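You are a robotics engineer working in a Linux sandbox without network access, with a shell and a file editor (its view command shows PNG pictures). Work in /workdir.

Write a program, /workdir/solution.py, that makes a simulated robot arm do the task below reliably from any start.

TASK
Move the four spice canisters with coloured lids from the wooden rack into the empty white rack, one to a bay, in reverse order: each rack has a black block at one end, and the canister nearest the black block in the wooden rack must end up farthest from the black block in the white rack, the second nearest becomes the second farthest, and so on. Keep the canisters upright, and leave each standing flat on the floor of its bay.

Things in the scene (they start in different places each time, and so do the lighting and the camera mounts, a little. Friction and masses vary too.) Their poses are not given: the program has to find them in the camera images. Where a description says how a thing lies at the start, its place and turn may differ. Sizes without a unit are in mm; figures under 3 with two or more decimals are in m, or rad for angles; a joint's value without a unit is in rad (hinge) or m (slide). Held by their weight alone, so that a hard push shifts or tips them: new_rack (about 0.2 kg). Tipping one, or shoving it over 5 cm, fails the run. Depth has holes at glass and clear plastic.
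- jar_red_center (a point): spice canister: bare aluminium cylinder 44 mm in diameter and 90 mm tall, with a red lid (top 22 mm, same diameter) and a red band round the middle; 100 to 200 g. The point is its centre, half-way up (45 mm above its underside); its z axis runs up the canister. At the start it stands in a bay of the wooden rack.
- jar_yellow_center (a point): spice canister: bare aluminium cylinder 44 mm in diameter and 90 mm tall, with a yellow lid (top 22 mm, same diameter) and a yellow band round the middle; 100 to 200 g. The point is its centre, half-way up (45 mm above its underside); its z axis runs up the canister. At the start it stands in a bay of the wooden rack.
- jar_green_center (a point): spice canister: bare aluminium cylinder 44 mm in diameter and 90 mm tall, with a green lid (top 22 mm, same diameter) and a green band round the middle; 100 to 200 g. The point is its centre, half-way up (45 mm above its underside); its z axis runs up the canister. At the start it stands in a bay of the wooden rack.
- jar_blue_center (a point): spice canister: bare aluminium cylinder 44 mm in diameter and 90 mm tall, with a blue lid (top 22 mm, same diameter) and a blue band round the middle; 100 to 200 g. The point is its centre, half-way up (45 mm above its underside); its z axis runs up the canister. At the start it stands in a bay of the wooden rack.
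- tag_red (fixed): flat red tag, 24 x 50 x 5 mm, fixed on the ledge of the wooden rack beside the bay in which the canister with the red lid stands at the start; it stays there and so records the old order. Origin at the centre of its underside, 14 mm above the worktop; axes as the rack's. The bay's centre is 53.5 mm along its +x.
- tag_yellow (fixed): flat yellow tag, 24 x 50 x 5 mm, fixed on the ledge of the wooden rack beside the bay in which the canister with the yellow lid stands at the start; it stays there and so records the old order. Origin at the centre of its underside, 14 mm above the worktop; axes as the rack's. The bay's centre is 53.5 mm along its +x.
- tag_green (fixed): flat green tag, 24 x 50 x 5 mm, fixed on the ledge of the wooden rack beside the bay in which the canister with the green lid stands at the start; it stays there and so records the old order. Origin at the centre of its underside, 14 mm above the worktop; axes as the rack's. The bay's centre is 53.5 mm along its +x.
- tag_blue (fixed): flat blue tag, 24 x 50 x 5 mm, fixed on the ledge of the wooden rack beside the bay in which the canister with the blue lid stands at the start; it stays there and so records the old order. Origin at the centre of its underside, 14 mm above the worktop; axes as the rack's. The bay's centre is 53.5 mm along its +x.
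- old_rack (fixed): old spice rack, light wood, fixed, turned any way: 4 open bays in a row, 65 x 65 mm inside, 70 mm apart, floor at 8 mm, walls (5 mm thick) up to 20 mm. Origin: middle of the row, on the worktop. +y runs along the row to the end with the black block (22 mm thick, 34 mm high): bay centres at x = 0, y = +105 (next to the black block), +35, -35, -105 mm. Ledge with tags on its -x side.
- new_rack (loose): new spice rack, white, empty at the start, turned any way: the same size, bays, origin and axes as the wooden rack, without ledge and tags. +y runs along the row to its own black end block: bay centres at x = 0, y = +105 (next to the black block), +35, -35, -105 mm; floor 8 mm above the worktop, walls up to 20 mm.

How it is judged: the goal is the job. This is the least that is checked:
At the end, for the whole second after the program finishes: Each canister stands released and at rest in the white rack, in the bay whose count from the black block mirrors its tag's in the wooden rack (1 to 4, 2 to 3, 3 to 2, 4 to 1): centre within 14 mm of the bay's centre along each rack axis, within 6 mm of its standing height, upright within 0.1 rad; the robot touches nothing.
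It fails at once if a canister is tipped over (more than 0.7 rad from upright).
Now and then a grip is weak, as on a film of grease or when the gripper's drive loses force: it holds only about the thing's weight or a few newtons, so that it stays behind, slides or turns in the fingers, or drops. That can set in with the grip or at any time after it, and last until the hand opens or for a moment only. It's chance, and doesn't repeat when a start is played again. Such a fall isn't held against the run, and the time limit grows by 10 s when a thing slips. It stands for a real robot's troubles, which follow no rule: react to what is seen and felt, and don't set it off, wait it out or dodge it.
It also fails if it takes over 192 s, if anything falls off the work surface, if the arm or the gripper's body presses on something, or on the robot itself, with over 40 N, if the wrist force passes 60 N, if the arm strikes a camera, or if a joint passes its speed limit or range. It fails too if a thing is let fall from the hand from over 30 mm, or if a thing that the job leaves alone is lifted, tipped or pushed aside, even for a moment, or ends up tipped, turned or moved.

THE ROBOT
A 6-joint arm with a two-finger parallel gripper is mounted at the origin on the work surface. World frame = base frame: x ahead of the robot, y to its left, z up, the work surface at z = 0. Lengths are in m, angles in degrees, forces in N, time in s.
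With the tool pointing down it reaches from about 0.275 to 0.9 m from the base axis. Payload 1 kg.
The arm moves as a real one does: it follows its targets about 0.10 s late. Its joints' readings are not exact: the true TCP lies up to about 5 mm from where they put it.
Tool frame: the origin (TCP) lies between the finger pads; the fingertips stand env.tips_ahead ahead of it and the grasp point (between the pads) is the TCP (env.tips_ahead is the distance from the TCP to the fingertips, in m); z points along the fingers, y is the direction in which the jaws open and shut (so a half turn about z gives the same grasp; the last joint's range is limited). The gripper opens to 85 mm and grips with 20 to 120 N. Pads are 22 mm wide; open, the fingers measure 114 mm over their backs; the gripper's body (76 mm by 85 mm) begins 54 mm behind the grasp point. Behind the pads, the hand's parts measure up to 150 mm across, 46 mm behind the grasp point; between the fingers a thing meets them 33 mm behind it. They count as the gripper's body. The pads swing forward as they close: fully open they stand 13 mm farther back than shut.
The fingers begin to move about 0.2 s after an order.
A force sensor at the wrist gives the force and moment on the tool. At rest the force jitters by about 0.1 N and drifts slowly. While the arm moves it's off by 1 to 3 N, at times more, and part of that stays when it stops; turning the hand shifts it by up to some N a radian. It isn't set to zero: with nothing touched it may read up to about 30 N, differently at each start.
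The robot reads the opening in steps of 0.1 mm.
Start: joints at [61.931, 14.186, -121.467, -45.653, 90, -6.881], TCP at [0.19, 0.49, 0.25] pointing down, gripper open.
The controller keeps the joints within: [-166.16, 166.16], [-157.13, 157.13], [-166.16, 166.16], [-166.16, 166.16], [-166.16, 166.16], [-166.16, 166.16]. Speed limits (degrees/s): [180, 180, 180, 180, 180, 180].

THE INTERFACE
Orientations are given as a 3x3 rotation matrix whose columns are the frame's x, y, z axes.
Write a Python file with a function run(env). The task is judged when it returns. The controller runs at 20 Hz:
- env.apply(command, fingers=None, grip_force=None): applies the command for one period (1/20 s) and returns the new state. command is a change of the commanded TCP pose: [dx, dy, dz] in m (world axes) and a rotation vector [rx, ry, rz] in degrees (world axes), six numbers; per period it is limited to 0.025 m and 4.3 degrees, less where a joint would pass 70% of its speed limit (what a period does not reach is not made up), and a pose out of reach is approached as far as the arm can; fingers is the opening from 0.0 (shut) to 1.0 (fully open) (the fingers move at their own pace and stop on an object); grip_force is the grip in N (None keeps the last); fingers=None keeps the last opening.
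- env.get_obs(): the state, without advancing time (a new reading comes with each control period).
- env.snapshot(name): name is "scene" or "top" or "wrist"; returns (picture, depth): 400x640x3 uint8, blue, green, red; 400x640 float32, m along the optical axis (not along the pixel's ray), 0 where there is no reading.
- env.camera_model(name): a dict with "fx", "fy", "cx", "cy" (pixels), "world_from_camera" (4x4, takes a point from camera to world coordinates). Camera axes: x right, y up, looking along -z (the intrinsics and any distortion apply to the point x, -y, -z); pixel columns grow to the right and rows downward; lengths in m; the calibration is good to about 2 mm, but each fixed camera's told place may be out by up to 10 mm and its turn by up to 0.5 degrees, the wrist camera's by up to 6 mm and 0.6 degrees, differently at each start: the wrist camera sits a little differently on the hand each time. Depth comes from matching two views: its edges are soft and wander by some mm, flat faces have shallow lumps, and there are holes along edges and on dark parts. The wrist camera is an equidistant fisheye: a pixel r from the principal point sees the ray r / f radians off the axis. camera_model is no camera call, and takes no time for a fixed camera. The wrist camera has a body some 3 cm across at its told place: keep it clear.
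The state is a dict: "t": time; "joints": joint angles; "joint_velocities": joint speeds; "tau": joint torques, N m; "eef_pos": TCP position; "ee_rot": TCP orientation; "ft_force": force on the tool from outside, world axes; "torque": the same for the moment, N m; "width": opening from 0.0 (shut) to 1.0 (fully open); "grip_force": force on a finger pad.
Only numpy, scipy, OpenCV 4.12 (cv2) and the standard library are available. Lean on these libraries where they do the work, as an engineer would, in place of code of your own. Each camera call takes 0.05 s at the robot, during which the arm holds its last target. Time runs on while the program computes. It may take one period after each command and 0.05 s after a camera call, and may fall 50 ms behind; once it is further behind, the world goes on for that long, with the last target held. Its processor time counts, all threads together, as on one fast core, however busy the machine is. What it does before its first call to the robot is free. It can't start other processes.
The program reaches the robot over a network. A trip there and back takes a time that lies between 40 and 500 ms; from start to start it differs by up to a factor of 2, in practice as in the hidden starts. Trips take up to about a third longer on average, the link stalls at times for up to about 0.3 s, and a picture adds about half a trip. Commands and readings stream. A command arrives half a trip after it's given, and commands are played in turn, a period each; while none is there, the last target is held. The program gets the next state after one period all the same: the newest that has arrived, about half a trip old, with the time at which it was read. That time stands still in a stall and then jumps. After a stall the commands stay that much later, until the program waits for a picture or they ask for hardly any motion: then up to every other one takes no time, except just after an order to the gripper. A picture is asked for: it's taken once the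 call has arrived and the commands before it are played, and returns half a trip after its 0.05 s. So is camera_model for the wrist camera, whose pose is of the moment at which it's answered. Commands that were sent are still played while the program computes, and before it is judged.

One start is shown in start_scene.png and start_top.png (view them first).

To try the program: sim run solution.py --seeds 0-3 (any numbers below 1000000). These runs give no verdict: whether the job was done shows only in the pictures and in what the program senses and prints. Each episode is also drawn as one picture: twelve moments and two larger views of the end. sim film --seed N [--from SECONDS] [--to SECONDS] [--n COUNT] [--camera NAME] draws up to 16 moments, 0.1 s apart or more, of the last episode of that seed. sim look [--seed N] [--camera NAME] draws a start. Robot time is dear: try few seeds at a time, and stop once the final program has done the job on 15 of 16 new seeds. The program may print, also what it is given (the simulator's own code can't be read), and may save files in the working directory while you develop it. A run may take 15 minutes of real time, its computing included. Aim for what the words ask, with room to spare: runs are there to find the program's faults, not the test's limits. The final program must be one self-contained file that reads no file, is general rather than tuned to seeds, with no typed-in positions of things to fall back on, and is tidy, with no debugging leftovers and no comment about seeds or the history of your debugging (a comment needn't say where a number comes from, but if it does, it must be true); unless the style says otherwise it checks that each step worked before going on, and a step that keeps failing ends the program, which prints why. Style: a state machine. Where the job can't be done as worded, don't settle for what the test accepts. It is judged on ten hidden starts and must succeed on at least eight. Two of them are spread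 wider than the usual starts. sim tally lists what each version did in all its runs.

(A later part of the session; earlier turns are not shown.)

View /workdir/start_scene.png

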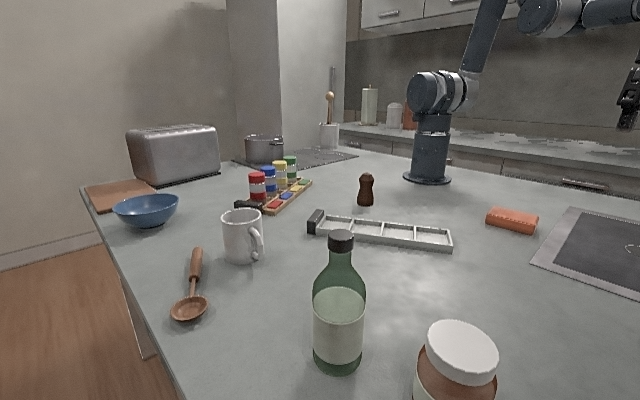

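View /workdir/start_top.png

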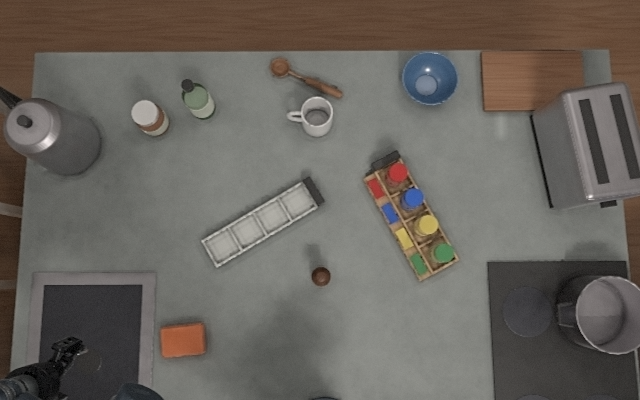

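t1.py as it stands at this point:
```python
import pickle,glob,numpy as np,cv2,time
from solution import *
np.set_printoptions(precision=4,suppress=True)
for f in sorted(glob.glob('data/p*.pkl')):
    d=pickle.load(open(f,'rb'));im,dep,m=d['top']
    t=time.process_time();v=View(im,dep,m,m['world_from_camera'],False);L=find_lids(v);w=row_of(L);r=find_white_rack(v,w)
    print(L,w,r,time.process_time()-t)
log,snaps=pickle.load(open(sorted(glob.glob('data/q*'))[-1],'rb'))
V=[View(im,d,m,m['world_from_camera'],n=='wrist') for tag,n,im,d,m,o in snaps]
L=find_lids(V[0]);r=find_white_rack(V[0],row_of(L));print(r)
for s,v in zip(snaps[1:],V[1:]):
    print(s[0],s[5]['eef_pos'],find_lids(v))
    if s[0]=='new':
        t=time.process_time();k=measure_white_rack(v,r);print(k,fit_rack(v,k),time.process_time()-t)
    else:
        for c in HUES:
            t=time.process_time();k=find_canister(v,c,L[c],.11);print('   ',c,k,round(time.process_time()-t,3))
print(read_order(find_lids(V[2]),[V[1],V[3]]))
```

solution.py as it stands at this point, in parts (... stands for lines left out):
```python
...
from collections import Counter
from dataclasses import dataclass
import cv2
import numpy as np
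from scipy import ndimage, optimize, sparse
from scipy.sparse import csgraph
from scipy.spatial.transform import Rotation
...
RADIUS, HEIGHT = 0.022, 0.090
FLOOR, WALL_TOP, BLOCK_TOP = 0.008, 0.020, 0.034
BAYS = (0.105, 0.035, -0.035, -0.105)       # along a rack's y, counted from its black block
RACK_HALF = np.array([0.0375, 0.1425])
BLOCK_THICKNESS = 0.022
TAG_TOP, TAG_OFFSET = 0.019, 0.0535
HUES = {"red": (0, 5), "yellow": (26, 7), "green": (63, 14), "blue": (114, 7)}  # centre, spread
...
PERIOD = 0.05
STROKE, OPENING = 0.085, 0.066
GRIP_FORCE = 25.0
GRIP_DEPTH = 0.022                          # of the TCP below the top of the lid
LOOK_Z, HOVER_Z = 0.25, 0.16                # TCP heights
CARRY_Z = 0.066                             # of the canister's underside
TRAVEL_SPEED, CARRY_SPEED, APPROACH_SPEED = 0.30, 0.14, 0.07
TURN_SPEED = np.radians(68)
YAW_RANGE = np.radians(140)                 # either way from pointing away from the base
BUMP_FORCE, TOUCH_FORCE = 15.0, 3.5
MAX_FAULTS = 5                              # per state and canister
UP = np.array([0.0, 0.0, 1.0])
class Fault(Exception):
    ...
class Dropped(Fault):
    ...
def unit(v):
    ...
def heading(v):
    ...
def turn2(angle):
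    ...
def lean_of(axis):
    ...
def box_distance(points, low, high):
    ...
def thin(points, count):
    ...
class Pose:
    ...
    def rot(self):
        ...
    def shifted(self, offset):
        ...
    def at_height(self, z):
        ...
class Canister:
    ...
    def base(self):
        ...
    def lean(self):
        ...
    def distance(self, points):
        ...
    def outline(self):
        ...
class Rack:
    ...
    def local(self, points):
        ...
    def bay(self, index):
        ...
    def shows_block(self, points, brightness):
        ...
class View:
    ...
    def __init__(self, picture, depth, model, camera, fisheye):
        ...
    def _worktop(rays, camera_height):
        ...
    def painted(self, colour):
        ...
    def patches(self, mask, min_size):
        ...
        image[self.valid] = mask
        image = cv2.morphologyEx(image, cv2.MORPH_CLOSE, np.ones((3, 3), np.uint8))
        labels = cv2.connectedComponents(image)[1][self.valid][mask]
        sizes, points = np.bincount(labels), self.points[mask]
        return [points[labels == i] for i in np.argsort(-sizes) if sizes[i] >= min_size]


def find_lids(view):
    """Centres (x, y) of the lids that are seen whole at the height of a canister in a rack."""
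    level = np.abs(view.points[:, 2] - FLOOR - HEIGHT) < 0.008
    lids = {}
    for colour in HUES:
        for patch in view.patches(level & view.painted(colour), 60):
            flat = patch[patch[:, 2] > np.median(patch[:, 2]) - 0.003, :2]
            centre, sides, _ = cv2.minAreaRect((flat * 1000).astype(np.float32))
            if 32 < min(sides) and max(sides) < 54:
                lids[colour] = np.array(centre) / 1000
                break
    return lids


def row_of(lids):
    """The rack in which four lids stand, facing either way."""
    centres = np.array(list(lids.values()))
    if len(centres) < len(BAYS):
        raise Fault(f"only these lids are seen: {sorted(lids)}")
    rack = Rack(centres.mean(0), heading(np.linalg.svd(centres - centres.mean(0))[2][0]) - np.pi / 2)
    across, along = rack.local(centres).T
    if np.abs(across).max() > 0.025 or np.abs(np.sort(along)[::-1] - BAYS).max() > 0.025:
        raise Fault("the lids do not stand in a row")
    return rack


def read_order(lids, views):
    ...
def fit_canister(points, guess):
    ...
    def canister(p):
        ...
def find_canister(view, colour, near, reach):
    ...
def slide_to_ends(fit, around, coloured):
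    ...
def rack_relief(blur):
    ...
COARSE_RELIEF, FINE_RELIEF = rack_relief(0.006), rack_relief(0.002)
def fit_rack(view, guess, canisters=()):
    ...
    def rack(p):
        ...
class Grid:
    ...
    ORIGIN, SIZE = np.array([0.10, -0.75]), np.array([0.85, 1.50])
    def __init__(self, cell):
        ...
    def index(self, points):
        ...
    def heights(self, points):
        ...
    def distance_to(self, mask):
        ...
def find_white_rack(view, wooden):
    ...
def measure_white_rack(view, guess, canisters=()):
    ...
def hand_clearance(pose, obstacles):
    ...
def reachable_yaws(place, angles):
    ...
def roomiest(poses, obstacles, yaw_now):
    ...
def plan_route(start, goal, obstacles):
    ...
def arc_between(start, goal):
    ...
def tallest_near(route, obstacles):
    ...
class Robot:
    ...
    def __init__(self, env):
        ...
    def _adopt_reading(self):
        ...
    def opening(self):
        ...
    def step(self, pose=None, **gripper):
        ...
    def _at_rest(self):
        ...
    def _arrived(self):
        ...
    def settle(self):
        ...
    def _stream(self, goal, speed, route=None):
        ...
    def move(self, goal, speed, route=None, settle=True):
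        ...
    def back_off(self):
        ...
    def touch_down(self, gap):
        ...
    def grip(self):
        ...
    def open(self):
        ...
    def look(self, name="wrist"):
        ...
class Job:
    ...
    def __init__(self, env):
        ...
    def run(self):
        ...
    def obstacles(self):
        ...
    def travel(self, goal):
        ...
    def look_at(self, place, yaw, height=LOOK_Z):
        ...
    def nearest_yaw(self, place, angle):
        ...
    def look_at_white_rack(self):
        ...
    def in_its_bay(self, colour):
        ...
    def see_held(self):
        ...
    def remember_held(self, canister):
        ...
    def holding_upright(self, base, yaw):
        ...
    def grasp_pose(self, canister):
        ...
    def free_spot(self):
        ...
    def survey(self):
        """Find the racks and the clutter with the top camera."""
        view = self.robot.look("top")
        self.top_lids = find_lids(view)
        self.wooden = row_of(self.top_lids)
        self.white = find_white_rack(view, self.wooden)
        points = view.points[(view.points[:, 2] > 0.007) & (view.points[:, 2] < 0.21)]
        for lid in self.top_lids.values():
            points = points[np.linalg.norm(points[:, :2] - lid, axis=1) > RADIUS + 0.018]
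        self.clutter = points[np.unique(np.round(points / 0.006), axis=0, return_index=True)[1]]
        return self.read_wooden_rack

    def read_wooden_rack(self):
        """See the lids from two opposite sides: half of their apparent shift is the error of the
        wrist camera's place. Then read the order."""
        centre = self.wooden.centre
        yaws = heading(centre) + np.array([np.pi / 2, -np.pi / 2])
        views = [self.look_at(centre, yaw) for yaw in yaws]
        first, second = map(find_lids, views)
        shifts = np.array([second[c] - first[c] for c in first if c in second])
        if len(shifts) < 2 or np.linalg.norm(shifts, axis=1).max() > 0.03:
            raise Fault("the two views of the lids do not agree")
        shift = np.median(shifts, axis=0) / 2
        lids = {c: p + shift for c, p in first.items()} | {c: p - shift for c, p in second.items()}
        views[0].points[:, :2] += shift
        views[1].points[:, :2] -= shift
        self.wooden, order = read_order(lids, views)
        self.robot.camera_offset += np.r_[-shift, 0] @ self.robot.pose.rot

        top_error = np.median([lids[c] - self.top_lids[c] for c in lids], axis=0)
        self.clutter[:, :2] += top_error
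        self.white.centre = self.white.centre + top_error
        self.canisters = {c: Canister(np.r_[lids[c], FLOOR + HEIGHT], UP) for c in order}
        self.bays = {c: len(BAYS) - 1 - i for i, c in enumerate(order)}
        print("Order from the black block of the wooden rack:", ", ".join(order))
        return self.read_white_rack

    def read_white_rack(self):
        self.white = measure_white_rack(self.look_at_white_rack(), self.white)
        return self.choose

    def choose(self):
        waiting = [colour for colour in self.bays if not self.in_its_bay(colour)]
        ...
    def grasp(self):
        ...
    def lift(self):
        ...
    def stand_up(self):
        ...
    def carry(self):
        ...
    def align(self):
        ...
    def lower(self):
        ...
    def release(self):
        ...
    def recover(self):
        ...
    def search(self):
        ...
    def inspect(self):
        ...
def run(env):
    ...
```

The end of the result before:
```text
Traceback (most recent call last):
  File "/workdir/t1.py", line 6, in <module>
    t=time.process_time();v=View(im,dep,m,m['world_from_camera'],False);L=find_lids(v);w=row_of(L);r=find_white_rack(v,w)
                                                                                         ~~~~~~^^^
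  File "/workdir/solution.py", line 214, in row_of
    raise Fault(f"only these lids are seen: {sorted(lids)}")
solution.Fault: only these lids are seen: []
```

```bash
cd /workdir; cat > t2.py <<'E'
import pickle,glob,numpy as np,cv2,time
from solution import *
for f in sorted(glob.glob('data/p*.pkl')):
    d=pickle.load(open(f,'rb'));im,dep,m=d['top']
    view=View(im,dep,m,m['world_from_camera'],False)
    for tol in (.008,.02):
      level = np.abs(view.points[:, 2] - FLOOR - HEIGHT) < tol
      for colour in HUES:
        for patch in view.patches(level & view.painted(colour), 30):
            print(tol,colour,len(patch),cv2.minAreaRect((patch[:,:2] * 1000).astype(np.float32))[1],patch.mean(0))
E
python3 t2.py
```

```text
0.008 red 173 (32.817996978759766, 34.45679473876953) [0.52788921 0.21015046 0.0957495 ]
0.008 yellow 182 (29.60148811340332, 36.481178283691406) [0.45493901 0.32580137 0.09629393]
0.008 green 157 (35.41862106323242, 29.094438552856445) [0.56735165 0.15590169 0.09602422]
0.008 blue 158 (32.45612716674805, 27.86000633239746) [0.48482914 0.26757393 0.09737146]
0.02 red 230 (39.15690612792969, 38.159027099609375) [0.5288789  0.21085458 0.09311452]
0.02 yellow 255 (34.585365295410156, 44.0792121887207) [0.45551484 0.32615855 0.09287244]
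0.02 green 212 (39.83622360229492, 34.279144287109375) [0.56622051 0.15522874 0.09326576]
0.02 blue 205 (38.309547424316406, 33.82123565673828) [0.48488262 0.26884232 0.09456778]
0.008 red 159 (37.338165283203125, 26.118366241455078) [ 0.48953006 -0.15920362  0.09620723]
0.008 yellow 183 (30.604351043701172, 39.98910140991211) [ 0.47157478 -0.2286977   0.09703959]
0.008 green 162 (28.84554672241211, 36.29648971557617) [ 0.5316145  -0.03681585  0.09606672]
0.008 blue 161 (27.963817596435547, 35.5034065246582) [ 0.51329653 -0.09291265  0.09762704]
0.02 red 205 (40.65985870361328, 33.61988830566406) [ 0.4896695  -0.16053866  0.09363292]
0.02 yellow 242 (41.54608917236328, 39.73529815673828) [ 0.47135922 -0.22859718  0.09407048]
0.02 green 198 (32.370262145996094, 37.010711669921875) [ 0.53191809 -0.03515535  0.09395517]
0.02 blue 207 (33.04838180541992, 38.938316345214844) [ 0.51385845 -0.09336091  0.09492516]
0.008 red 139 (27.68315315246582, 29.659099578857422) [ 0.46923218 -0.02299331  0.09718118]
0.008 yellow 138 (33.22188186645508, 26.257991790771484) [ 0.53916218 -0.15142613  0.09591602]
0.008 green 118 (22.66761016845703, 35.5108757019043) [ 0.57203605 -0.20538105  0.09361881]
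0.008 blue 130 (27.653160095214844, 29.951045989990234) [ 0.50949283 -0.08691293  0.09596704]
0.02 red 191 (34.30769348144531, 34.87855911254883) [ 0.46920985 -0.022969    0.09367371]
0.02 yellow 192 (37.41379928588867, 33.15190124511719) [ 0.53958423 -0.15082431  0.09262234]
0.02 green 188 (30.435441970825195, 42.245948791503906) [ 0.57337834 -0.20741958  0.09039923]
0.02 blue 188 (35.40486526489258, 33.334381103515625) [ 0.50964218 -0.08717543  0.09252405]
0.008 red 152 (33.23584747314453, 27.739397048950195) [0.45548659 0.1342977  0.09526179]
0.008 yellow 177 (33.57406997680664, 31.951400756835938) [0.44330516 0.27523038 0.09480038]
0.008 green 181 (37.550270080566406, 29.927602767944336) [0.45186061 0.20970172 0.09534498]
0.008 blue 192 (31.69729995727539, 34.74638366699219) [0.43477556 0.34864643 0.09545893]
0.02 red 219 (38.44405746459961, 32.97995376586914) [0.45564189 0.1347395  0.09195632]
0.02 yellow 261 (37.187400817871094, 40.86698913574219) [0.44358897 0.27515436 0.0915358 ]
0.02 green 228 (41.34674835205078, 34.01929473876953) [0.45246877 0.21063789 0.09328912]
0.02 blue 257 (36.03020477294922, 41.31767272949219) [0.43519188 0.34813348 0.0926985 ]
```

```bash
cd /workdir; python3 - <<'E'
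s=open('solution.py').read()
a=s.index('def find_lids');b=s.index('def row_of')
s=s[:a]+'''def find_lids(view, slack=0.005):
    """Centres (x, y) of the lids whose height and size are, within `slack`, those of a whole lid
    on a canister in a rack."""
    level = np.abs(view.points[:, 2] - FLOOR - HEIGHT) < slack
    lids = {}
    for colour in HUES:
        for patch in view.patches(level & view.painted(colour), 60):
            centre, sides, _ = cv2.minAreaRect((patch[:, :2] * 1000).astype(np.float32))
            if np.abs(np.array(sides) / 1000 - 2 * RADIUS).max() < slack:
                lids[colour] = np.array(centre) / 1000
                break
    return lids


'''+s[b:]
s=s.replace("self.top_lids = find_lids(view)","self.top_lids = find_lids(view, slack=0.02)")
open('solution.py','w').write(s)
E
sed -i 's/L=find_lids(v);/L=find_lids(v,.02);/; s/find_lids(V\[0\])/find_lids(V[0],.02)/' t1.py; OMP_NUM_THREADS=1 python3 t1.py
```

```text
{'red': array([0.5304, 0.2124]), 'yellow': array([0.4563, 0.3285]), 'green': array([0.5681, 0.156 ]), 'blue': array([0.4851, 0.2712])} Rack(centre=array([0.51 , 0.242]), angle=np.float64(0.5844561083253628)) Rack(centre=array([ 0.57, -0.23]), angle=np.float64(0.3490658503988659)) 0.982404106
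{'red': array([ 0.4927, -0.1613]), 'yellow': array([ 0.4736, -0.2311]), 'green': array([ 0.5324, -0.036 ]), 'blue': array([ 0.5146, -0.0935])} Rack(centre=array([ 0.5033, -0.1305]), angle=np.float64(-0.2944156127079005)) Rack(centre=array([0.46, 0.35]), angle=np.float64(2.5830872929516078)) 0.9031160009999999
{'red': array([ 0.4695, -0.0231]), 'yellow': array([ 0.5416, -0.1533]), 'green': array([ 0.5731, -0.2095]), 'blue': array([ 0.5104, -0.0897])} Rack(centre=array([ 0.5237, -0.1189]), angle=np.float64(-2.639074060844259)) Rack(centre=array([0.58 , 0.095]), angle=np.float64(1.0471975511965976)) 0.9360578789999998
{'red': array([0.4558, 0.1354]), 'yellow': array([0.4443, 0.2772]), 'green': array([0.4535, 0.2113]), 'blue': array([0.436 , 0.3523])} Rack(centre=array([0.4474, 0.2441]), angle=np.float64(0.09514547583566424)) Rack(centre=array([ 0.46 , -0.095]), angle=np.float64(1.3962634015954636)) 0.9976144480000002
Rack(centre=array([0.455, 0.34 ]), angle=np.float64(2.5830872929516078))
look [ 0.4938 -0.1594  0.2198] {'red': array([ 0.4948, -0.164 ]), 'yellow': array([ 0.473 , -0.2282]), 'green': array([ 0.5364, -0.0372]), 'blue': array([ 0.5171, -0.0964])}
    red Canister(top=array([ 0.4946, -0.1651,  0.0975]), axis=array([-0.0013, -0.0007,  1.    ])) 0.08
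    yellow Canister(top=array([ 0.4733, -0.2291,  0.0975]), axis=array([-0.0053,  0.0181,  0.9998])) 0.088
    green Canister(top=array([ 0.5361, -0.0353,  0.0974]), axis=array([-0.0011, -0.0015,  1.    ])) 0.081
    blue Canister(top=array([ 0.5182, -0.0972,  0.0973]), axis=array([ 0.0011, -0.0043,  1.    ])) 0.071
look [ 0.4724 -0.1226  0.2203] {'red': array([ 0.4964, -0.1601]), 'yellow': array([ 0.4749, -0.2258]), 'blue': array([ 0.5186, -0.0934])}
    red Canister(top=array([ 0.4953, -0.1603,  0.0974]), axis=array([ 0.0023, -0.0006,  1.    ])) 0.086
    yellow Canister(top=array([ 0.4737, -0.2261,  0.0976]), axis=array([-0.0099, -0.0031,  0.9999])) 0.083
    green Canister(top=array([ 0.5374, -0.032 ,  0.0973]), axis=array([0.0125, 0.005 , 0.9999])) 0.091
    blue Canister(top=array([ 0.5176, -0.0915,  0.0974]), axis=array([-0.006 ,  0.0025,  1.    ])) 0.083
look [ 0.509  -0.1012  0.2198] {'red': array([ 0.4995, -0.1615]), 'yellow': array([ 0.4787, -0.2257]), 'green': array([ 0.5401, -0.0332]), 'blue': array([ 0.5227, -0.0936])}
    red Canister(top=array([ 0.5003, -0.1598,  0.0975]), axis=array([0.0018, 0.0061, 1.    ])) 0.081
    yellow Canister(top=array([ 0.4778, -0.2274,  0.0976]), axis=array([-0.0042,  0.0006,  1.    ])) 0.083
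    green Canister(top=array([ 0.5405, -0.0329,  0.0974]), axis=array([-0.0165, -0.0112,  0.9998])) 0.088
    blue Canister(top=array([ 0.5235, -0.0926,  0.0975]), axis=array([0.0066, 0.0048, 1.    ])) 0.081
hover [ 0.4995 -0.1614  0.15  ] {'red': array([ 0.4948, -0.1638]), 'yellow': array([ 0.4735, -0.2286]), 'blue': array([ 0.5176, -0.0965])}
    red Canister(top=array([ 0.4944, -0.1648,  0.0975]), axis=array([ 0.004 , -0.0005,  1.    ])) 0.087
    yellow Canister(top=array([ 0.4734, -0.2295,  0.0975]), axis=array([0.0048, 0.0159, 0.9999])) 0.076
    green Canister(top=array([ 0.5362, -0.0353,  0.0973]), axis=array([-0.0038,  0.0017,  1.    ])) 0.085
    blue Canister(top=array([ 0.5181, -0.0967,  0.0974]), axis=array([ 0.0015, -0.0056,  1.    ])) 0.059
pre [ 0.4955 -0.1619  0.0729] {'red': array([ 0.4941, -0.1636]), 'blue': array([ 0.5181, -0.0966])}
    red Canister(top=array([ 0.4947, -0.1647,  0.0975]), axis=array([0.0013, 0.0035, 1.    ])) 0.08
    yellow None 0.052
    green None 0.021
    blue Canister(top=array([ 0.5178, -0.0967,  0.0974]), axis=array([-0.0002, -0.0025,  1.    ])) 0.074
grip [ 0.4958 -0.1621  0.0733] {'red': array([ 0.4928, -0.1642]), 'blue': array([ 0.5178, -0.0968])}
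    red Canister(top=array([ 0.4934, -0.1642,  0.0976]), axis=array([-0.0035,  0.0046,  1.    ])) 0.095
    yellow None 0.021
    green None 0.02
    blue Canister(top=array([ 0.5177, -0.0959,  0.0974]), axis=array([-0.0007,  0.0005,  1.    ])) 0.079
held [ 0.4959 -0.1618  0.1302] {'blue': array([ 0.5181, -0.0964])}
    red Canister(top=array([ 0.4934, -0.1641,  0.1539]), axis=array([-0.0003,  0.0031,  1.    ])) 0.069
    yellow None 0.02
    green Canister(top=array([ 0.5369, -0.0356,  0.0974]), axis=array([0.0059, 0.0022, 1.    ])) 0.102
    blue Canister(top=array([ 0.5183, -0.097 ,  0.0974]), axis=array([-0.0022, -0.002 ,  1.    ])) 0.076
new [0.414  0.3118 0.1999] {}
Rack(centre=array([0.4532, 0.3306]), angle=np.float64(5.719848518679408)) (Rack(centre=array([0.4532, 0.3306]), angle=np.float64(5.7194771819413965)), np.float64(0.0010061955183868834)) 0.5036138259999987
new [0.444  0.2817 0.1999] {}
Rack(centre=array([0.4532, 0.326 ]), angle=np.float64(5.717078424592765)) (Rack(centre=array([0.4532, 0.3259]), angle=np.float64(5.716957286231783)), np.float64(0.0010317173136006903)) 0.5078005829999999
Traceback (most recent call last):
  File "/workdir/t1.py", line 18, in <module>
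    print(read_order(find_lids(V[2]),[V[1],V[3]]))
          ~~~~~~~~~~^^^^^^^^^^^^^^^^^^^^^^^^^^^^^
  File "/workdir/solution.py", line 224, in read_order
    rack = row_of(lids)
  File "/workdir/solution.py", line 214, in row_of
    raise Fault(f"only these lids are seen: {sorted(lids)}")
solution.Fault: only these lids are seen: ['blue', 'red', 'yellow']
```

```bash
cd /workdir; python3 - <<'E'
s=open('solution.py').read()
a=s.index('def find_lids');b=s.index('def row_of')
s=s[:a]+'''def find_lids(view):
    """Centres (x, y) of the lids in the top view: coloured patches of about their height and size."""
    level = np.abs(view.points[:, 2] - FLOOR - HEIGHT) < 0.02
    lids = {}
    for colour in HUES:
        for patch in view.patches(level & view.painted(colour), 60):
            centre, sides, _ = cv2.minAreaRect((patch[:, :2] * 1000).astype(np.float32))
            if np.abs(np.array(sides) / 1000 - 2 * RADIUS).max() < RADIUS:
                lids[colour] = np.array(centre) / 1000
                break
    return lids


'''+s[b:]
s=s.replace("find_lids(view, slack=0.02)","find_lids(view)")
s=s.replace('''        first, second = map(find_lids, views)
''','''        first, second = ({colour: seen.top[:2] for colour, lid in self.top_lids.items()
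                          if (seen := find_canister(view, colour, lid, 0.06))} for view in views)
''')
open('solution.py','w').write(s)
E
cat > dev.py <<'E'
import sys,time,pickle,functools,os,numpy as np
sys.path.insert(0,'/workdir')
import solution as S
np.set_printoptions(precision=1,suppress=True,linewidth=200)
class Rec:
    def __init__(s,env):s.env=env;s.log=[];s.snaps=[];s.state='';s.hook=None
    def get_obs(s):return s.env.get_obs()
    def apply(s,c,**k):
        if s.hook:c,k=s.hook(c,k)
        o=s.env.apply(c,**k);s.log.append((s.state,c,k,o));return o
    def snapshot(s,n):s.last=s.env.snapshot(n);return s.last
    def camera_model(s,n):
        m=s.env.camera_model(n);s.snaps.append((s.state,n,*s.last,m,s.env.get_obs()));return m
def run(env,setup=None):
    r=Rec(env);S.cv2.setNumThreads(1);job=S.Job(r)
    def wrap(n):
        f=getattr(job,n)
        @functools.wraps(f)
        def g():
            r.state=n;k=len(r.log)
            try:return f()
            finally:
                F=np.array([l[3]['ft_force'] for l in r.log[k:]] or [np.zeros(3)]);t=job.robot.state['t'];msg=''
                if n=='read_wooden_rack':msg=f'cam {job.robot.camera_offset*1e3}'
                if n in('read_white_rack','inspect'):msg=f'{job.white.centre*1e3} {np.degrees(job.white.angle):.1f}'
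                if n=='inspect':msg+=' '.join(f' {c}{(job.white.local(k.base)-(0,S.BAYS[job.bays[c]]))*1e3}z{k.base[2]*1e3:.1f} l{k.lean:.3f}' for c,k in job.canisters.items())
                if n in('lift','align','lower') and job.held:msg=f'{job.held.top*1e3} {np.degrees(job.held.axis[:2])} dF{np.abs(F-F[0]).max(0)}'
                if n in('grasp','carry'):msg=f'dF{np.abs(F-F[0]).max(0)} z{job.robot.pose.pos[2]:.3f} j6 {job.robot.state["joints"][5]:.0f}'
                if n in('search','release'):k=job.canisters[job.colour];msg=f'{k.base*1e3} lean {k.lean:.3f}'
                if VERB or n in('read_wooden_rack','read_white_rack','inspect','search'):print(f'  {t:.1f} {n} {job.colour} {msg}')
        setattr(job,n,g)
    for n in 'survey read_wooden_rack read_white_rack grasp lift stand_up carry align lower release recover search inspect'.split():
        if hasattr(job,n):wrap(n)
    if setup:setup(job,r)
    try:job.run()
    finally:
        fn=f'data/r{time.time_ns()%10**13}.pkl';print(fn);pickle.dump((r.log,r.snaps),open(fn,'wb'))
VERB=not os.path.exists('/workdir/quiet')
E
time sim run dev.py --seeds 0-1
```

```text
seed 0: ran (114.32 s, 4.94 s of it while the program computed)
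  peaks (forces smoothed over 0.04 s; joint_speed as a share of its limit): {'wrist_N': 12.24, 'joint_speed': 0.4}
  printed:
      0.0 survey None 
    Order from the black block of the wooden rack: red, green, yellow, blue
      9.9 read_wooden_rack None cam [ 3.8 -5.5  0. ]
      13.1 read_white_rack None [463.1 -89.1] 82.9
      19.3 grasp red dF[0.9 2.4 1.4] z0.076 j6 107
      20.3 lift red [ -0.   -0.1 -22. ] [-0.1 -0.2] dF[0.8 0.9 1.8]
    20.3 s, lift, red: the canister slipped out of the fingers
      22.1 recover red 
      23.8 search red [445.9 138.    8.1] lean 0.009
      26.0 inspect red [463.1 -89. ] 82.9 red[223.1 150. ]z8.1 l0.009  green[297.1  94.1]z8.0 l0.000  yellow[365.1  40.2]z8.0 l0.000  blue[433.2 -10.9]z8.0 l0.000
      32.1 grasp red dF[0.9 2.2 2.1] z0.076 j6 107
      34.3 lift red [  0.3  -1.3 -21.9] [ 0.4 -0.3] dF[0.9 0.6 3.7]
      37.3 carry red dF[1.  1.3 1.7] z0.134 j6 81
      37.9 align red [  0.4  -1.2 -21.8] [ 0.2 -0.2] dF[0. 0. 0.]
      42.9 lower red [  1.   -1.4 -22.4] [0.5 0.3] dF[0.7 1.  3.8]
      46.2 release red [ 566.8 -102.2    8.1] lean 0.006
      52.2 grasp green dF[1.8 2.  1.9] z0.076 j6 116
      54.3 lift green [  0.3  -1.1 -21.8] [ 0.2 -0.1] dF[0.7 0.9 2.1]
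      57.8 carry green dF[1.7 1.7 1.4] z0.134 j6 5
      58.4 align green [  0.7  -0.5 -22.3] [-0.  -0.3] dF[0. 0. 0.]
      63.3 lower green [  1.7  -0.7 -22.3] [ 0.3 -0.2] dF[ 2.1  0.9 10.3]
      66.2 release green [499.1 -94.6   8.2] lean 0.001
      72.4 grasp yellow dF[4.  2.5 8.2] z0.076 j6 94
      74.7 lift yellow [  0.   -1.1 -21.9] [ 0.3 -0. ] dF[1.  1.2 3.6]
      79.2 carry yellow dF[1.5 2.1 1. ] z0.134 j6 3
      80.0 align yellow [  0.3  -0.5 -22.1] [ 0.3 -0.1] dF[0. 0. 0.]
      85.0 lower yellow [  1.3  -0.4 -22.3] [ 0.4 -0.2] dF[ 2.5  0.9 10.4]
      87.9 release yellow [429.3 -86.    8.2] lean 0.003
      94.5 grasp blue dF[2.1 2.1 3.7] z0.076 j6 56
      96.7 lift blue [ -0.3  -0.9 -21.8] [ 0.3 -0.2] dF[0.9 0.8 4.3]
      101.0 carry blue dF[2.2 1.5 1. ] z0.134 j6 -7
      101.6 align blue [ -0.2  -0.5 -22.4] [ 0.3 -0.2] dF[0. 0. 0.]
      106.6 lower blue [  0.3  -0.2 -22.5] [0.3 0. ] dF[2.  0.9 9.2]
      109.4 release blue [359.5 -76.9   8. ] lean 0.003
      112.0 inspect blue [463.6 -88.6] 83.0 red[-0.8 -0.4]z8.0 l0.010  green[-2.1 -1.8]z8.2 l0.007  yellow[-2.4 -0.7]z8.1 l0.002  blue[-2.9 -0.8]z7.9 l0.021
    112.0 s: all four canisters stand in their bays.
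    data/r6428095640399.pkl
seed 1: ran (113.97 s, 3.65 s of it while the program computed)
  peaks (forces smoothed over 0.04 s; joint_speed as a share of its limit): {'wrist_N': 11.0, 'joint_speed': 0.39}
  printed:
      0.0 survey None 
    Order from the black block of the wooden rack: yellow, red, blue, green
      11.1 read_wooden_rack None cam [2.6 1.6 0. ]
      14.5 read_white_rack None [455.6 328.8] 327.8
      22.8 grasp yellow dF[1.6 2.4 3.1] z0.076 j6 65
      25.0 lift yellow [  0.2  -0.4 -21.4] [0.2 0.1] dF[1.2 0.8 3.5]
      30.5 carry yellow dF[1.5 2.3 1.2] z0.135 j6 121
      31.2 align yellow [  0.1  -0.8 -21.4] [0.1 0.2] dF[0. 0. 0.]
      36.9 lower yellow [ -0.7  -1.6 -22.2] [0.2 0.2] dF[ 3.1  1.6 12.2]
      39.7 release yellow [401.  240.3   7.5] lean 0.004
      46.3 grasp red dF[2.  2.  2.9] z0.076 j6 73
      48.5 lift red [  0.2  -0.4 -21.3] [ 0.4 -0. ] dF[1.2 0.7 3.5]
      52.9 carry red dF[2.  1.3 1.2] z0.135 j6 133
      53.7 align red [  0.4  -0.8 -20.9] [0.2 0.4] dF[0. 0. 0.]
      59.7 lower red [ -0.7  -1.5 -21.7] [0.2 0.7] dF[1.6 1.3 9.9]
      62.9 release red [438.9 299.2   7.1] lean 0.002
      69.3 grasp blue dF[3.2 2.4 7.2] z0.075 j6 88
      71.5 lift blue [  0.4  -0.6 -21.5] [ 0.1 -0.1] dF[0.9 1.3 3.3]
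      76.2 carry blue dF[1.5 1.5 1.3] z0.135 j6 129
      76.9 align blue [  0.7  -1.1 -21.1] [-0.1  0.5] dF[0. 0. 0.]
      82.9 lower blue [ -0.3  -1.7 -21.7] [-0.   0.4] dF[2.8 1.1 9.9]
      85.7 release blue [476.7 357.9   6.8] lean 0.007
      92.3 grasp green dF[2.8 2.  7.6] z0.075 j6 57
      94.6 lift green [ -0.1  -0.3 -21.4] [0.  0.4] dF[0.6 1.5 4.4]
      98.7 carry green dF[1.7 1.1 1.6] z0.135 j6 -11
      99.4 align green [  0.7   0.3 -20.5] [-0.1 -0.3] dF[0. 0. 0.]
      105.6 lower green [  1.6   0.7 -21.4] [-0.7 -0.2] dF[1.7 1.2 8.3]
      108.5 release green [515.4 417.2   6.8] lean 0.009
      111.4 inspect green [455.2 329.2] 327.8 yellow[1.2 2. ]z7.5 l0.012  red[1.8 1.8]z7.4 l0.011  blue[0.9 2.1]z7.3 l0.002  green[3.7 0.3]z7.2 l0.013
    111.4 s: all four canisters stand in their bays.
    data/r6406499916609.pkl
seed 0 drawn, picture: /workdir/pics/film_7_0.png
seed 1 drawn, picture: /workdir/pics/film_7_1.png
2 run

real	3m45.340s
user	0m0.038s
sys	0m0.008s
```

View /workdir/pics/film_7_0.png

```bash
cd /workdir; cat > t3.py <<'E'
import pickle,sys,numpy as np
np.set_printoptions(precision=1,suppress=True,linewidth=200)
log,_=pickle.load(open(sys.argv[1],'rb'))
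for s,c,k,o in log:
    if float(sys.argv[2])<o['t']<float(sys.argv[3]):print(f"{o['t']:.2f}",s,c[:3]*1e3,k,o['eef_pos']*1e3,o['ft_force'],f"{o['width']*85:.1f} {o['grip_force']:.1f}")
E
python3 t3.py data/r6428095640399.pkl 18.3 21.3; python3 t3.py data/r6428095640399.pkl 58.4 63.5
```

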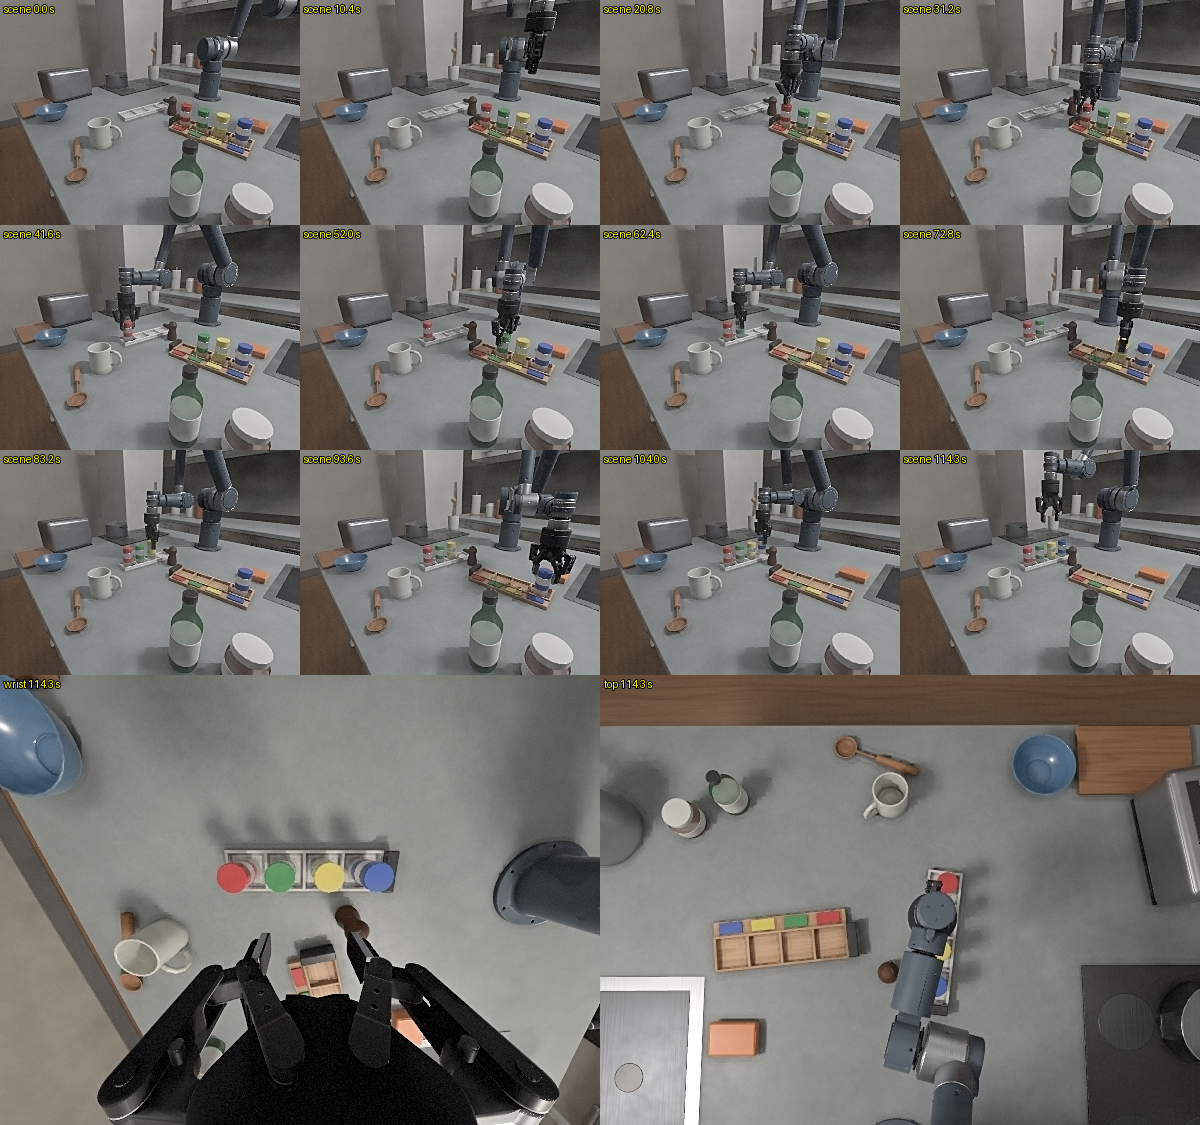

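```text
18.32 grasp [ 0.   0.  -0.1] {} [446.5 138.2  82. ] [  9.1  16.3 -30.4] 66.0 0.0
18.36 grasp [0. 0. 0.] {} [446.4 138.2  79.8] [  8.9  16.7 -29.9] 66.0 0.0
18.42 grasp [0. 0. 0.] {} [446.3 138.2  77.5] [  8.7  16.7 -30.3] 66.0 0.0
18.47 grasp [0. 0. 0.] {} [446.2 138.2  76.4] [  9.3  16.6 -30.5] 66.0 0.0
18.52 grasp [0. 0. 0.] {} [446.3 138.2  76. ] [  9.2  16.7 -30. ] 66.0 0.0
18.56 grasp [0. 0. 0.] {} [446.5 138.2  76. ] [  8.9  16.7 -29.8] 66.0 0.0
18.61 grasp [0. 0. 0.] {'fingers': 0.0, 'grip_force': 25.0} [446.6 138.3  76.2] [  8.9  16.6 -29.9] 66.0 0.0
18.66 grasp [0. 0. 0.] {} [446.6 138.3  76.2] [  9.3  16.9 -30.5] 66.0 0.0
18.71 grasp [0. 0. 0.] {} [446.5 138.2  76.1] [  9.   17.  -30.1] 66.0 0.0
18.75 grasp [0. 0. 0.] {} [446.6 138.3  76.2] [  9.1  16.9 -30.2] 66.0 0.0
18.79 grasp [0. 0. 0.] {} [446.6 138.3  76.2] [  9.2  16.8 -30.2] 66.0 0.0
18.85 grasp [0. 0. 0.] {} [446.6 138.3  76.2] [  9.   16.8 -30.2] 66.0 0.0
18.89 grasp [0. 0. 0.] {} [446.6 138.3  76.2] [  9.3  16.8 -30. ] 66.0 0.0
18.96 grasp [0. 0. 0.] {} [446.6 138.3  76.2] [  9.2  16.6 -30.2] 64.6 0.0
19.00 grasp [0. 0. 0.] {} [446.6 138.3  76.2] [  9.   16.4 -30.2] 59.0 0.0
19.06 grasp [0. 0. 0.] {} [446.6 138.3  76.2] [  9.   16.6 -30.1] 50.5 0.0
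19.12 grasp [0. 0. 0.] {} [446.7 138.4  76.4] [  9.4  17.3 -28.6] 43.2 27.1
19.15 grasp [0. 0. 0.] {} [446.8 138.3  76.4] [  9.7  16.9 -30. ] 43.2 27.3
19.22 grasp [0. 0. 0.] {} [446.8 138.3  76.3] [  9.5  17.2 -29.6] 43.2 27.2
19.26 grasp [0. 0. 0.] {} [446.8 138.3  76.3] [  9.3  17.1 -30.1] 43.2 27.3
19.31 lift [0.  0.  0.1] {} [446.8 138.3  76.3] [  9.1  17.  -29.3] 43.2 27.3
19.37 lift [0.  0.  0.4] {} [446.8 138.3  76.3] [  8.8  16.8 -29.3] 43.2 26.9
19.41 lift [0. 0. 1.] {} [446.7 138.2  76.2] [  9.3  17.1 -30.1] 43.6 5.9
19.44 lift [0.  0.  1.7] {} [446.7 138.3  76.2] [  9.4  17.2 -30.7] 43.7 4.2
19.51 lift [0.  0.  2.4] {} [446.7 138.3  76.2] [  9.4  16.9 -30.3] 43.7 3.8
19.55 lift [0. 0. 3.] {} [446.7 138.2  76.2] [  9.4  16.9 -30.6] 43.7 3.7
19.60 lift [0.  0.  3.3] {} [446.7 138.2  76.2] [  9.6  17.1 -30.3] 43.7 3.7
19.66 lift [0.  0.  3.4] {} [446.6 138.2  76.4] [  9.3  17.6 -31. ] 43.7 3.7
19.71 lift [0.  0.  3.4] {} [446.5 138.2  77.5] [  9.1  16.6 -30.8] 43.7 3.6
19.76 lift [0.  0.  3.4] {} [446.5 138.2  79.7] [  9.2  16.7 -31.1] 43.7 3.4
19.79 lift [0.  0.  3.4] {} [446.5 138.2  81.6] [  8.9  16.8 -31. ] 43.7 3.2
19.85 lift [0.  0.  3.4] {} [446.5 138.2  85.6] [  8.8  16.4 -31.1] 43.7 2.9
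19.91 lift [0.  0.  3.4] {} [446.6 138.3  89.9] [  9.2  16.5 -30.3] 43.7 2.6
19.95 lift [0.  0.  3.4] {} [446.6 138.3  92.9] [  8.8  16.3 -30.3] 43.7 2.5
19.99 lift [0.  0.  3.4] {} [446.5 138.2  95.9] [  9.8  16.9 -30.3] 43.6 3.4
20.07 lift [0.  0.  3.4] {} [446.2 138.1 101. ] [  9.9  16.8 -31. ] 43.6 3.7
20.11 lift [0.  0.  3.4] {} [445.9 138.1 103.8] [  9.8  16.1 -30.5] 43.6 3.7
20.17 lift [0.  0.  3.3] {} [445.4 138.  107.5] [  9.4  16.3 -30.4] 43.5 3.7
20.19 lift [0. 0. 3.] {} [445.1 138.  109.1] [  9.5  16.7 -30.3] 43.4 3.7
20.26 lift [0.  0.  2.4] {} [444.8 137.9 113.4] [  9.4  16.7 -30.8] 43.1 3.6
20.31 lift [0.  0.  1.7] {} [445.1 138.  116.9] [  9.1  17.1 -30.5] 37.8 0.0
20.36 recover [-0.7 -0.1 -6.8] {} [445.4 138.1 120.5] [  8.6  16.5 -30.7] 30.0 0.0
20.41 recover [-0.7 -0.1 -6.8] {} [445.7 138.1 124. ] [  8.9  17.1 -30.4] 22.0 0.0
20.46 recover [0. 0. 0.] {'fingers': 0.7764705882352941} [445.9 138.2 127.2] [  8.9  17.  -30.3] 14.0 0.0
20.51 recover [0. 0. 0.] {} [446.2 138.2 130.1] [  9.   16.7 -30.3] 5.9 0.0
20.55 recover [0. 0. 0.] {} [446.6 138.3 132. ] [  8.7  16.3 -29.8] 0.7 0.0
20.61 recover [0. 0. 0.] {} [448.  138.7 130.9] [  9.6  17.2 -28.1] 0.0 0.0
20.65 recover [0. 0. 0.] {} [448.2 138.4 126.3] [ 10.7  16.7 -29.4] 0.0 0.0
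20.71 recover [0. 0. 0.] {} [445.2 137.9 119.9] [  8.3  16.7 -33.2] 0.0 0.0
20.76 recover [0. 0. 0.] {} [445.1 138.1 119.3] [  8.6  17.1 -30.7] 0.0 0.0
20.80 recover [0. 0. 0.] {} [446.1 138.  120. ] [  9.3  16.3 -29.8] 0.5 0.0
20.86 recover [0. 0. 0.] {} [446.2 138.3 120.2] [  9.   16.7 -29.8] 8.3 0.0
20.92 recover [0. 0. 0.] {} [446.  138.1 120. ] [  8.5  16.5 -30.5] 17.0 0.0
20.96 recover [0. 0. 0.] {} [445.9 138.2 119.9] [  9.1  16.9 -30.1] 23.2 0.0
21.01 recover [0. 0. 0.] {} [445.7 138.1 119.8] [  8.7  16.9 -30.2] 30.7 0.0
21.05 recover [0. 0. 0.] {} [445.6 138.1 119.6] [  8.8  16.6 -30.1] 36.8 0.0
21.11 recover [0. 0. 0.] {} [445.5 138.1 119.4] [  9.   16.6 -29.9] 45.5 0.0
21.16 recover [0. 0. 0.] {} [445.4 138.  119.3] [  9.   16.6 -30.2] 52.9 0.0
21.21 recover [0. 0. 0.] {} [445.3 138.1 119.2] [  8.8  16.8 -30. ] 60.2 0.0
21.25 recover [0. 0. 0.] {} [445.3 138.  119.2] [  9.   16.7 -30. ] 65.4 0.0
58.42 align [0. 0. 0.] {} [497.4 -94.3 134.3] [  9.7  17.7 -31.4] 43.2 27.0
58.48 lower [ 0.  0. -1.] {} [497.3 -94.3 134.3] [  9.6  17.4 -31.4] 43.2 27.0
58.52 lower [ 0.  0. -1.] {} [497.3 -94.3 134.3] [  9.6  17.5 -31.3] 43.2 27.0
58.58 lower [ 0.  0. -1.] {} [497.3 -94.3 134.3] [  9.6  17.6 -31.4] 43.2 27.0
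58.63 lower [ 0.  0. -1.] {} [497.3 -94.3 134.3] [  9.4  17.4 -31.5] 43.2 27.0
58.67 lower [ 0.  0. -1.] {} [497.4 -94.3 134.2] [  9.3  17.5 -31. ] 43.2 27.0
58.73 lower [ 0.   0.  -0.6] {} [497.2 -94.2 133.4] [  9.8  17.5 -31. ] 43.2 27.0
58.77 lower [ 0.   0.  -0.7] {} [496.6 -94.1 132. ] [  9.5  17.2 -31.6] 43.2 27.0
58.83 lower [ 0.  0. -1.] {} [496.6 -94.  130.5] [  9.6  18.  -32.1] 43.2 27.0
58.87 lower [ 0.  0. -1.] {} [497.2 -94.2 130.3] [  9.9  17.7 -31.8] 43.2 26.9
58.93 lower [ 0.   0.  -0.9] {} [497.8 -94.4 129.5] [  9.7  17.6 -31.8] 43.2 26.9
58.98 lower [ 0.   0.  -0.8] {} [497.8 -94.4 128.9] [  9.3  17.4 -31.5] 43.2 26.9
59.00 lower [ 0.   0.  -0.8] {} [497.9 -94.5 128.6] [  9.3  17.3 -31.6] 43.2 26.9
59.08 lower [ 0.   0.  -0.6] {} [498.6 -94.7 128. ] [ 10.1  17.3 -31. ] 43.2 26.9
59.12 lower [ 0.   0.  -0.6] {} [498.4 -94.7 127. ] [  9.9  17.1 -31.2] 43.2 27.0
59.17 lower [ 0.   0.  -0.8] {} [498.  -94.5 125.9] [  9.7  17.2 -31.6] 43.2 27.0
59.20 lower [ 0.   0.  -0.9] {} [497.8 -94.4 125.2] [  9.7  17.7 -31.5] 43.2 27.0
59.27 lower [ 0.   0.  -0.8] {} [497.6 -94.4 124. ] [  9.5  17.3 -31.3] 43.2 27.0
59.33 lower [ 0.   0.  -0.9] {} [497.6 -94.4 123.3] [ 10.   17.4 -31.8] 43.2 27.0
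59.38 lower [ 0.   0.  -0.9] {} [497.5 -94.4 122.7] [ 10.   17.5 -31.5] 43.2 27.0
59.42 lower [ 0.   0.  -0.8] {} [497.6 -94.4 122.1] [  9.8  17.1 -31.7] 43.2 27.0
59.48 lower [ 0.   0.  -0.7] {} [497.6 -94.4 121.3] [ 10.   17.4 -31.5] 43.2 27.0
59.52 lower [ 0.   0.  -0.7] {} [497.5 -94.4 120.4] [  9.4  17.1 -31.6] 43.2 27.0
59.58 lower [ 0.   0.  -0.8] {} [497.4 -94.3 119.3] [  9.8  17.4 -30.9] 43.2 27.0
59.63 lower [ 0.   0.  -0.9] {} [497.4 -94.3 118.3] [  9.7  17.5 -31.3] 43.2 27.0
59.67 lower [ 0.   0.  -0.9] {} [497.3 -94.3 117.8] [  9.6  17.6 -31.2] 43.2 27.0
59.73 lower [ 0.   0.  -0.8] {} [497.3 -94.3 116.9] [ 10.   17.6 -31.6] 43.2 27.0
59.77 lower [ 0.   0.  -0.8] {} [497.4 -94.3 116.2] [  9.3  17.2 -31.6] 43.2 27.0
59.83 lower [ 0.   0.  -0.8] {} [497.4 -94.3 115.5] [  9.4  17.6 -31.2] 43.2 27.0
59.88 lower [ 0.   0.  -0.7] {} [497.4 -94.3 114.6] [  9.8  17.3 -31.4] 43.2 27.0
59.92 lower [ 0.   0.  -0.8] {} [497.4 -94.3 113.7] [ 10.1  17.2 -31.5] 43.2 27.0
59.97 lower [ 0.   0.  -0.9] {} [497.3 -94.3 112.9] [  9.8  16.8 -31.7] 43.2 27.0
60.02 lower [ 0.   0.  -0.8] {} [497.3 -94.3 112. ] [  9.9  17.2 -32.1] 43.2 27.0
60.08 lower [ 0.   0.  -0.9] {} [497.3 -94.3 111.2] [ 10.   17.1 -32. ] 43.2 27.0
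60.12 lower [ 0.   0.  -0.8] {} [497.3 -94.3 110.6] [  9.8  17.1 -32. ] 43.2 27.0
60.16 lower [ 0.   0.  -0.7] {} [497.4 -94.3 109.9] [ 10.3  17.2 -31.8] 43.2 27.0
60.23 lower [ 0.   0.  -0.7] {} [497.4 -94.3 108.9] [  9.5  17.5 -31.3] 43.2 27.0
60.27 lower [ 0.   0.  -0.8] {} [497.4 -94.3 108.2] [  9.9  17.7 -31.2] 43.2 27.0
60.32 lower [ 0.   0.  -0.8] {} [497.4 -94.3 107.3] [  9.5  17.7 -31.4] 43.2 27.0
60.38 lower [ 0.   0.  -0.8] {} [497.3 -94.3 106.2] [  9.6  17.6 -32. ] 43.2 27.0
60.42 lower [ 0.  0. -1.] {} [497.3 -94.3 105.5] [  9.5  17.2 -31.4] 43.2 27.0
60.48 lower [ 0.   0.  -0.8] {} [497.3 -94.3 104.8] [  9.3  17.5 -31.9] 43.2 27.0
60.53 lower [ 0.   0.  -0.8] {} [497.4 -94.3 104. ] [ 10.1  16.9 -31.5] 43.2 27.0
60.58 lower [ 0.   0.  -0.8] {} [497.4 -94.3 103.4] [  9.6  17.  -31.5] 43.2 27.0
60.62 lower [ 0.   0.  -0.7] {} [497.4 -94.3 102.6] [  9.9  17.1 -31.5] 43.2 27.0
60.67 lower [ 0.   0.  -0.8] {} [497.4 -94.3 101.7] [  9.5  17.1 -31.1] 43.2 27.0
60.73 lower [ 0.   0.  -0.8] {} [497.3 -94.3 100.8] [ 10.   17.  -31.5] 43.2 27.0
60.77 lower [ 0.   0.  -0.9] {} [497.3 -94.3  99.9] [  9.7  17.1 -31.5] 43.2 27.0
60.83 lower [ 0.   0.  -0.9] {} [497.3 -94.3  99. ] [ 10.   17.  -31.4] 43.2 27.0
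60.88 lower [ 0.   0.  -0.9] {} [497.3 -94.3  98.3] [  9.9  16.9 -31.4] 43.2 27.0
60.92 lower [ 0.   0.  -0.8] {} [497.4 -94.3  97.7] [ 10.1  17.2 -31.1] 43.2 27.0
60.98 lower [ 0.   0.  -0.7] {} [497.4 -94.3  96.9] [ 10.2  17.  -31. ] 43.2 27.0
61.03 lower [ 0.   0.  -0.7] {} [497.4 -94.3  96. ] [ 10.1  17.2 -31.5] 43.2 27.0
61.07 lower [ 0.   0.  -0.8] {} [497.4 -94.3  95.4] [  9.6  17.1 -31.8] 43.2 27.0
61.12 lower [ 0.   0.  -0.7] {} [497.3 -94.3  94.4] [  9.8  17.1 -31.6] 43.2 27.0
61.17 lower [ 0.   0.  -0.9] {} [497.3 -94.3  93.6] [  9.4  17.3 -31.4] 43.2 27.0
61.23 lower [ 0.   0.  -0.8] {} [497.3 -94.3  92.6] [ 10.1  17.  -31.7] 43.2 27.0
61.27 lower [ 0.   0.  -0.9] {} [497.3 -94.3  92. ] [ 10.   17.2 -31.7] 43.2 27.0
61.33 lower [ 0.   0.  -0.8] {} [497.4 -94.3  91.3] [  9.9  17.6 -31.3] 43.2 27.0
61.38 lower [ 0.   0.  -0.8] {} [497.4 -94.3  90.5] [  9.5  17.5 -31. ] 43.2 27.0
61.42 lower [ 0.   0.  -0.8] {} [497.4 -94.3  89.7] [  9.2  17.1 -31.4] 43.2 27.0
61.48 lower [ 0.   0.  -0.8] {} [497.4 -94.3  88.9] [  9.2  17.4 -31.1] 43.2 27.0
61.52 lower [ 0.   0.  -0.8] {} [497.4 -94.3  88.2] [  9.5  17.3 -31.4] 43.2 27.0
61.58 lower [ 0.   0.  -0.8] {} [497.3 -94.3  87.1] [  9.5  17.4 -31.9] 43.2 27.0
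61.62 lower [ 0.   0.  -0.9] {} [497.3 -94.3  86.5] [  9.3  17.8 -31.9] 43.2 27.0
61.67 lower [ 0.   0.  -0.8] {} [497.3 -94.3  85.6] [  9.6  17.3 -31.6] 43.2 27.0
61.71 lower [ 0.   0.  -0.8] {} [497.3 -94.3  85.1] [  9.5  17.2 -31.9] 43.2 27.0
61.77 lower [ 0.   0.  -0.6] {} [497.3 -94.3  84. ] [  9.6  17.6 -31.6] 43.2 27.0
61.83 lower [ 0.   0.  -0.5] {} [497.3 -94.3  83.2] [  9.8  17.6 -31.7] 43.2 27.0
61.88 lower [ 0.   0.  -0.5] {} [497.3 -94.3  82.5] [ 10.2  17.9 -31.5] 43.2 27.0
61.92 lower [ 0.   0.  -0.4] {} [497.3 -94.3  81.6] [  9.6  17.7 -31.3] 43.2 27.0
61.98 lower [ 0.   0.  -0.4] {} [497.2 -94.3  80.8] [ 10.   17.5 -31.5] 43.2 27.0
62.03 lower [ 0.   0.  -0.4] {} [497.2 -94.3  79.9] [  9.8  17.6 -31.4] 43.2 27.0
62.06 lower [ 0.   0.  -0.4] {} [497.2 -94.3  79.6] [  9.8  17.2 -31.2] 43.2 27.0
62.13 lower [ 0.   0.  -0.3] {} [497.2 -94.3  78.9] [  9.7  17.3 -31.2] 43.2 27.0
62.17 lower [ 0.   0.  -0.3] {} [497.2 -94.3  78.6] [  9.7  17.4 -31.3] 43.2 27.0
62.23 lower [ 0.   0.  -0.2] {} [497.2 -94.2  78.2] [  9.6  17.3 -31.5] 43.2 27.0
62.26 lower [ 0.   0.  -0.2] {} [497.2 -94.3  77.9] [  9.2  17.3 -31.4] 43.2 27.0
62.33 lower [ 0.   0.  -0.2] {} [497.2 -94.2  77.4] [  9.2  17.  -31.5] 43.2 27.0
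62.38 lower [ 0.   0.  -0.2] {} [497.1 -94.2  77.1] [  9.4  17.3 -31.2] 43.2 27.0
62.42 lower [ 0.   0.  -0.3] {} [497.1 -94.2  76.8] [  9.1  17.4 -31.3] 43.2 27.0
62.48 lower [ 0.   0.  -0.3] {} [497.1 -94.2  76.5] [  9.4  17.2 -31.3] 43.2 27.0
62.52 lower [ 0.   0.  -0.3] {} [497.2 -94.3  76.5] [  9.2  17.4 -30.3] 43.2 27.0
62.57 lower [ 0.   0.  -0.2] {} [497.4 -94.3  76.5] [  8.5  17.3 -29.2] 43.2 27.1
62.62 lower [ 0.   0.  -0.1] {} [497.5 -94.4  76.5] [  8.7  17.6 -27.6] 43.2 27.1
62.67 lower [0.  0.  1.3] {} [497.7 -94.4  76.4] [  8.2  17.5 -26.2] 43.2 27.3
63.28 lower [0. 0. 0.] {} [498.3 -94.6  76.4] [  7.5  18.2 -21.2] 43.2 27.7
63.33 release [0. 0. 0.] {'fingers': 0.7764705882352941} [498.3 -94.6  76.4] [  7.5  18.  -21.5] 43.2 27.7
63.38 release [0. 0. 0.] {} [498.3 -94.6  76.4] [  7.5  18.1 -21.4] 43.2 27.7
63.42 release [0. 0. 0.] {} [498.3 -94.6  76.4] [  7.3  18.2 -21.3] 43.2 27.7
63.48 release [0. 0. 0.] {} [498.3 -94.6  76.4] [  7.5  18.2 -21.2] 43.2 27.7
```

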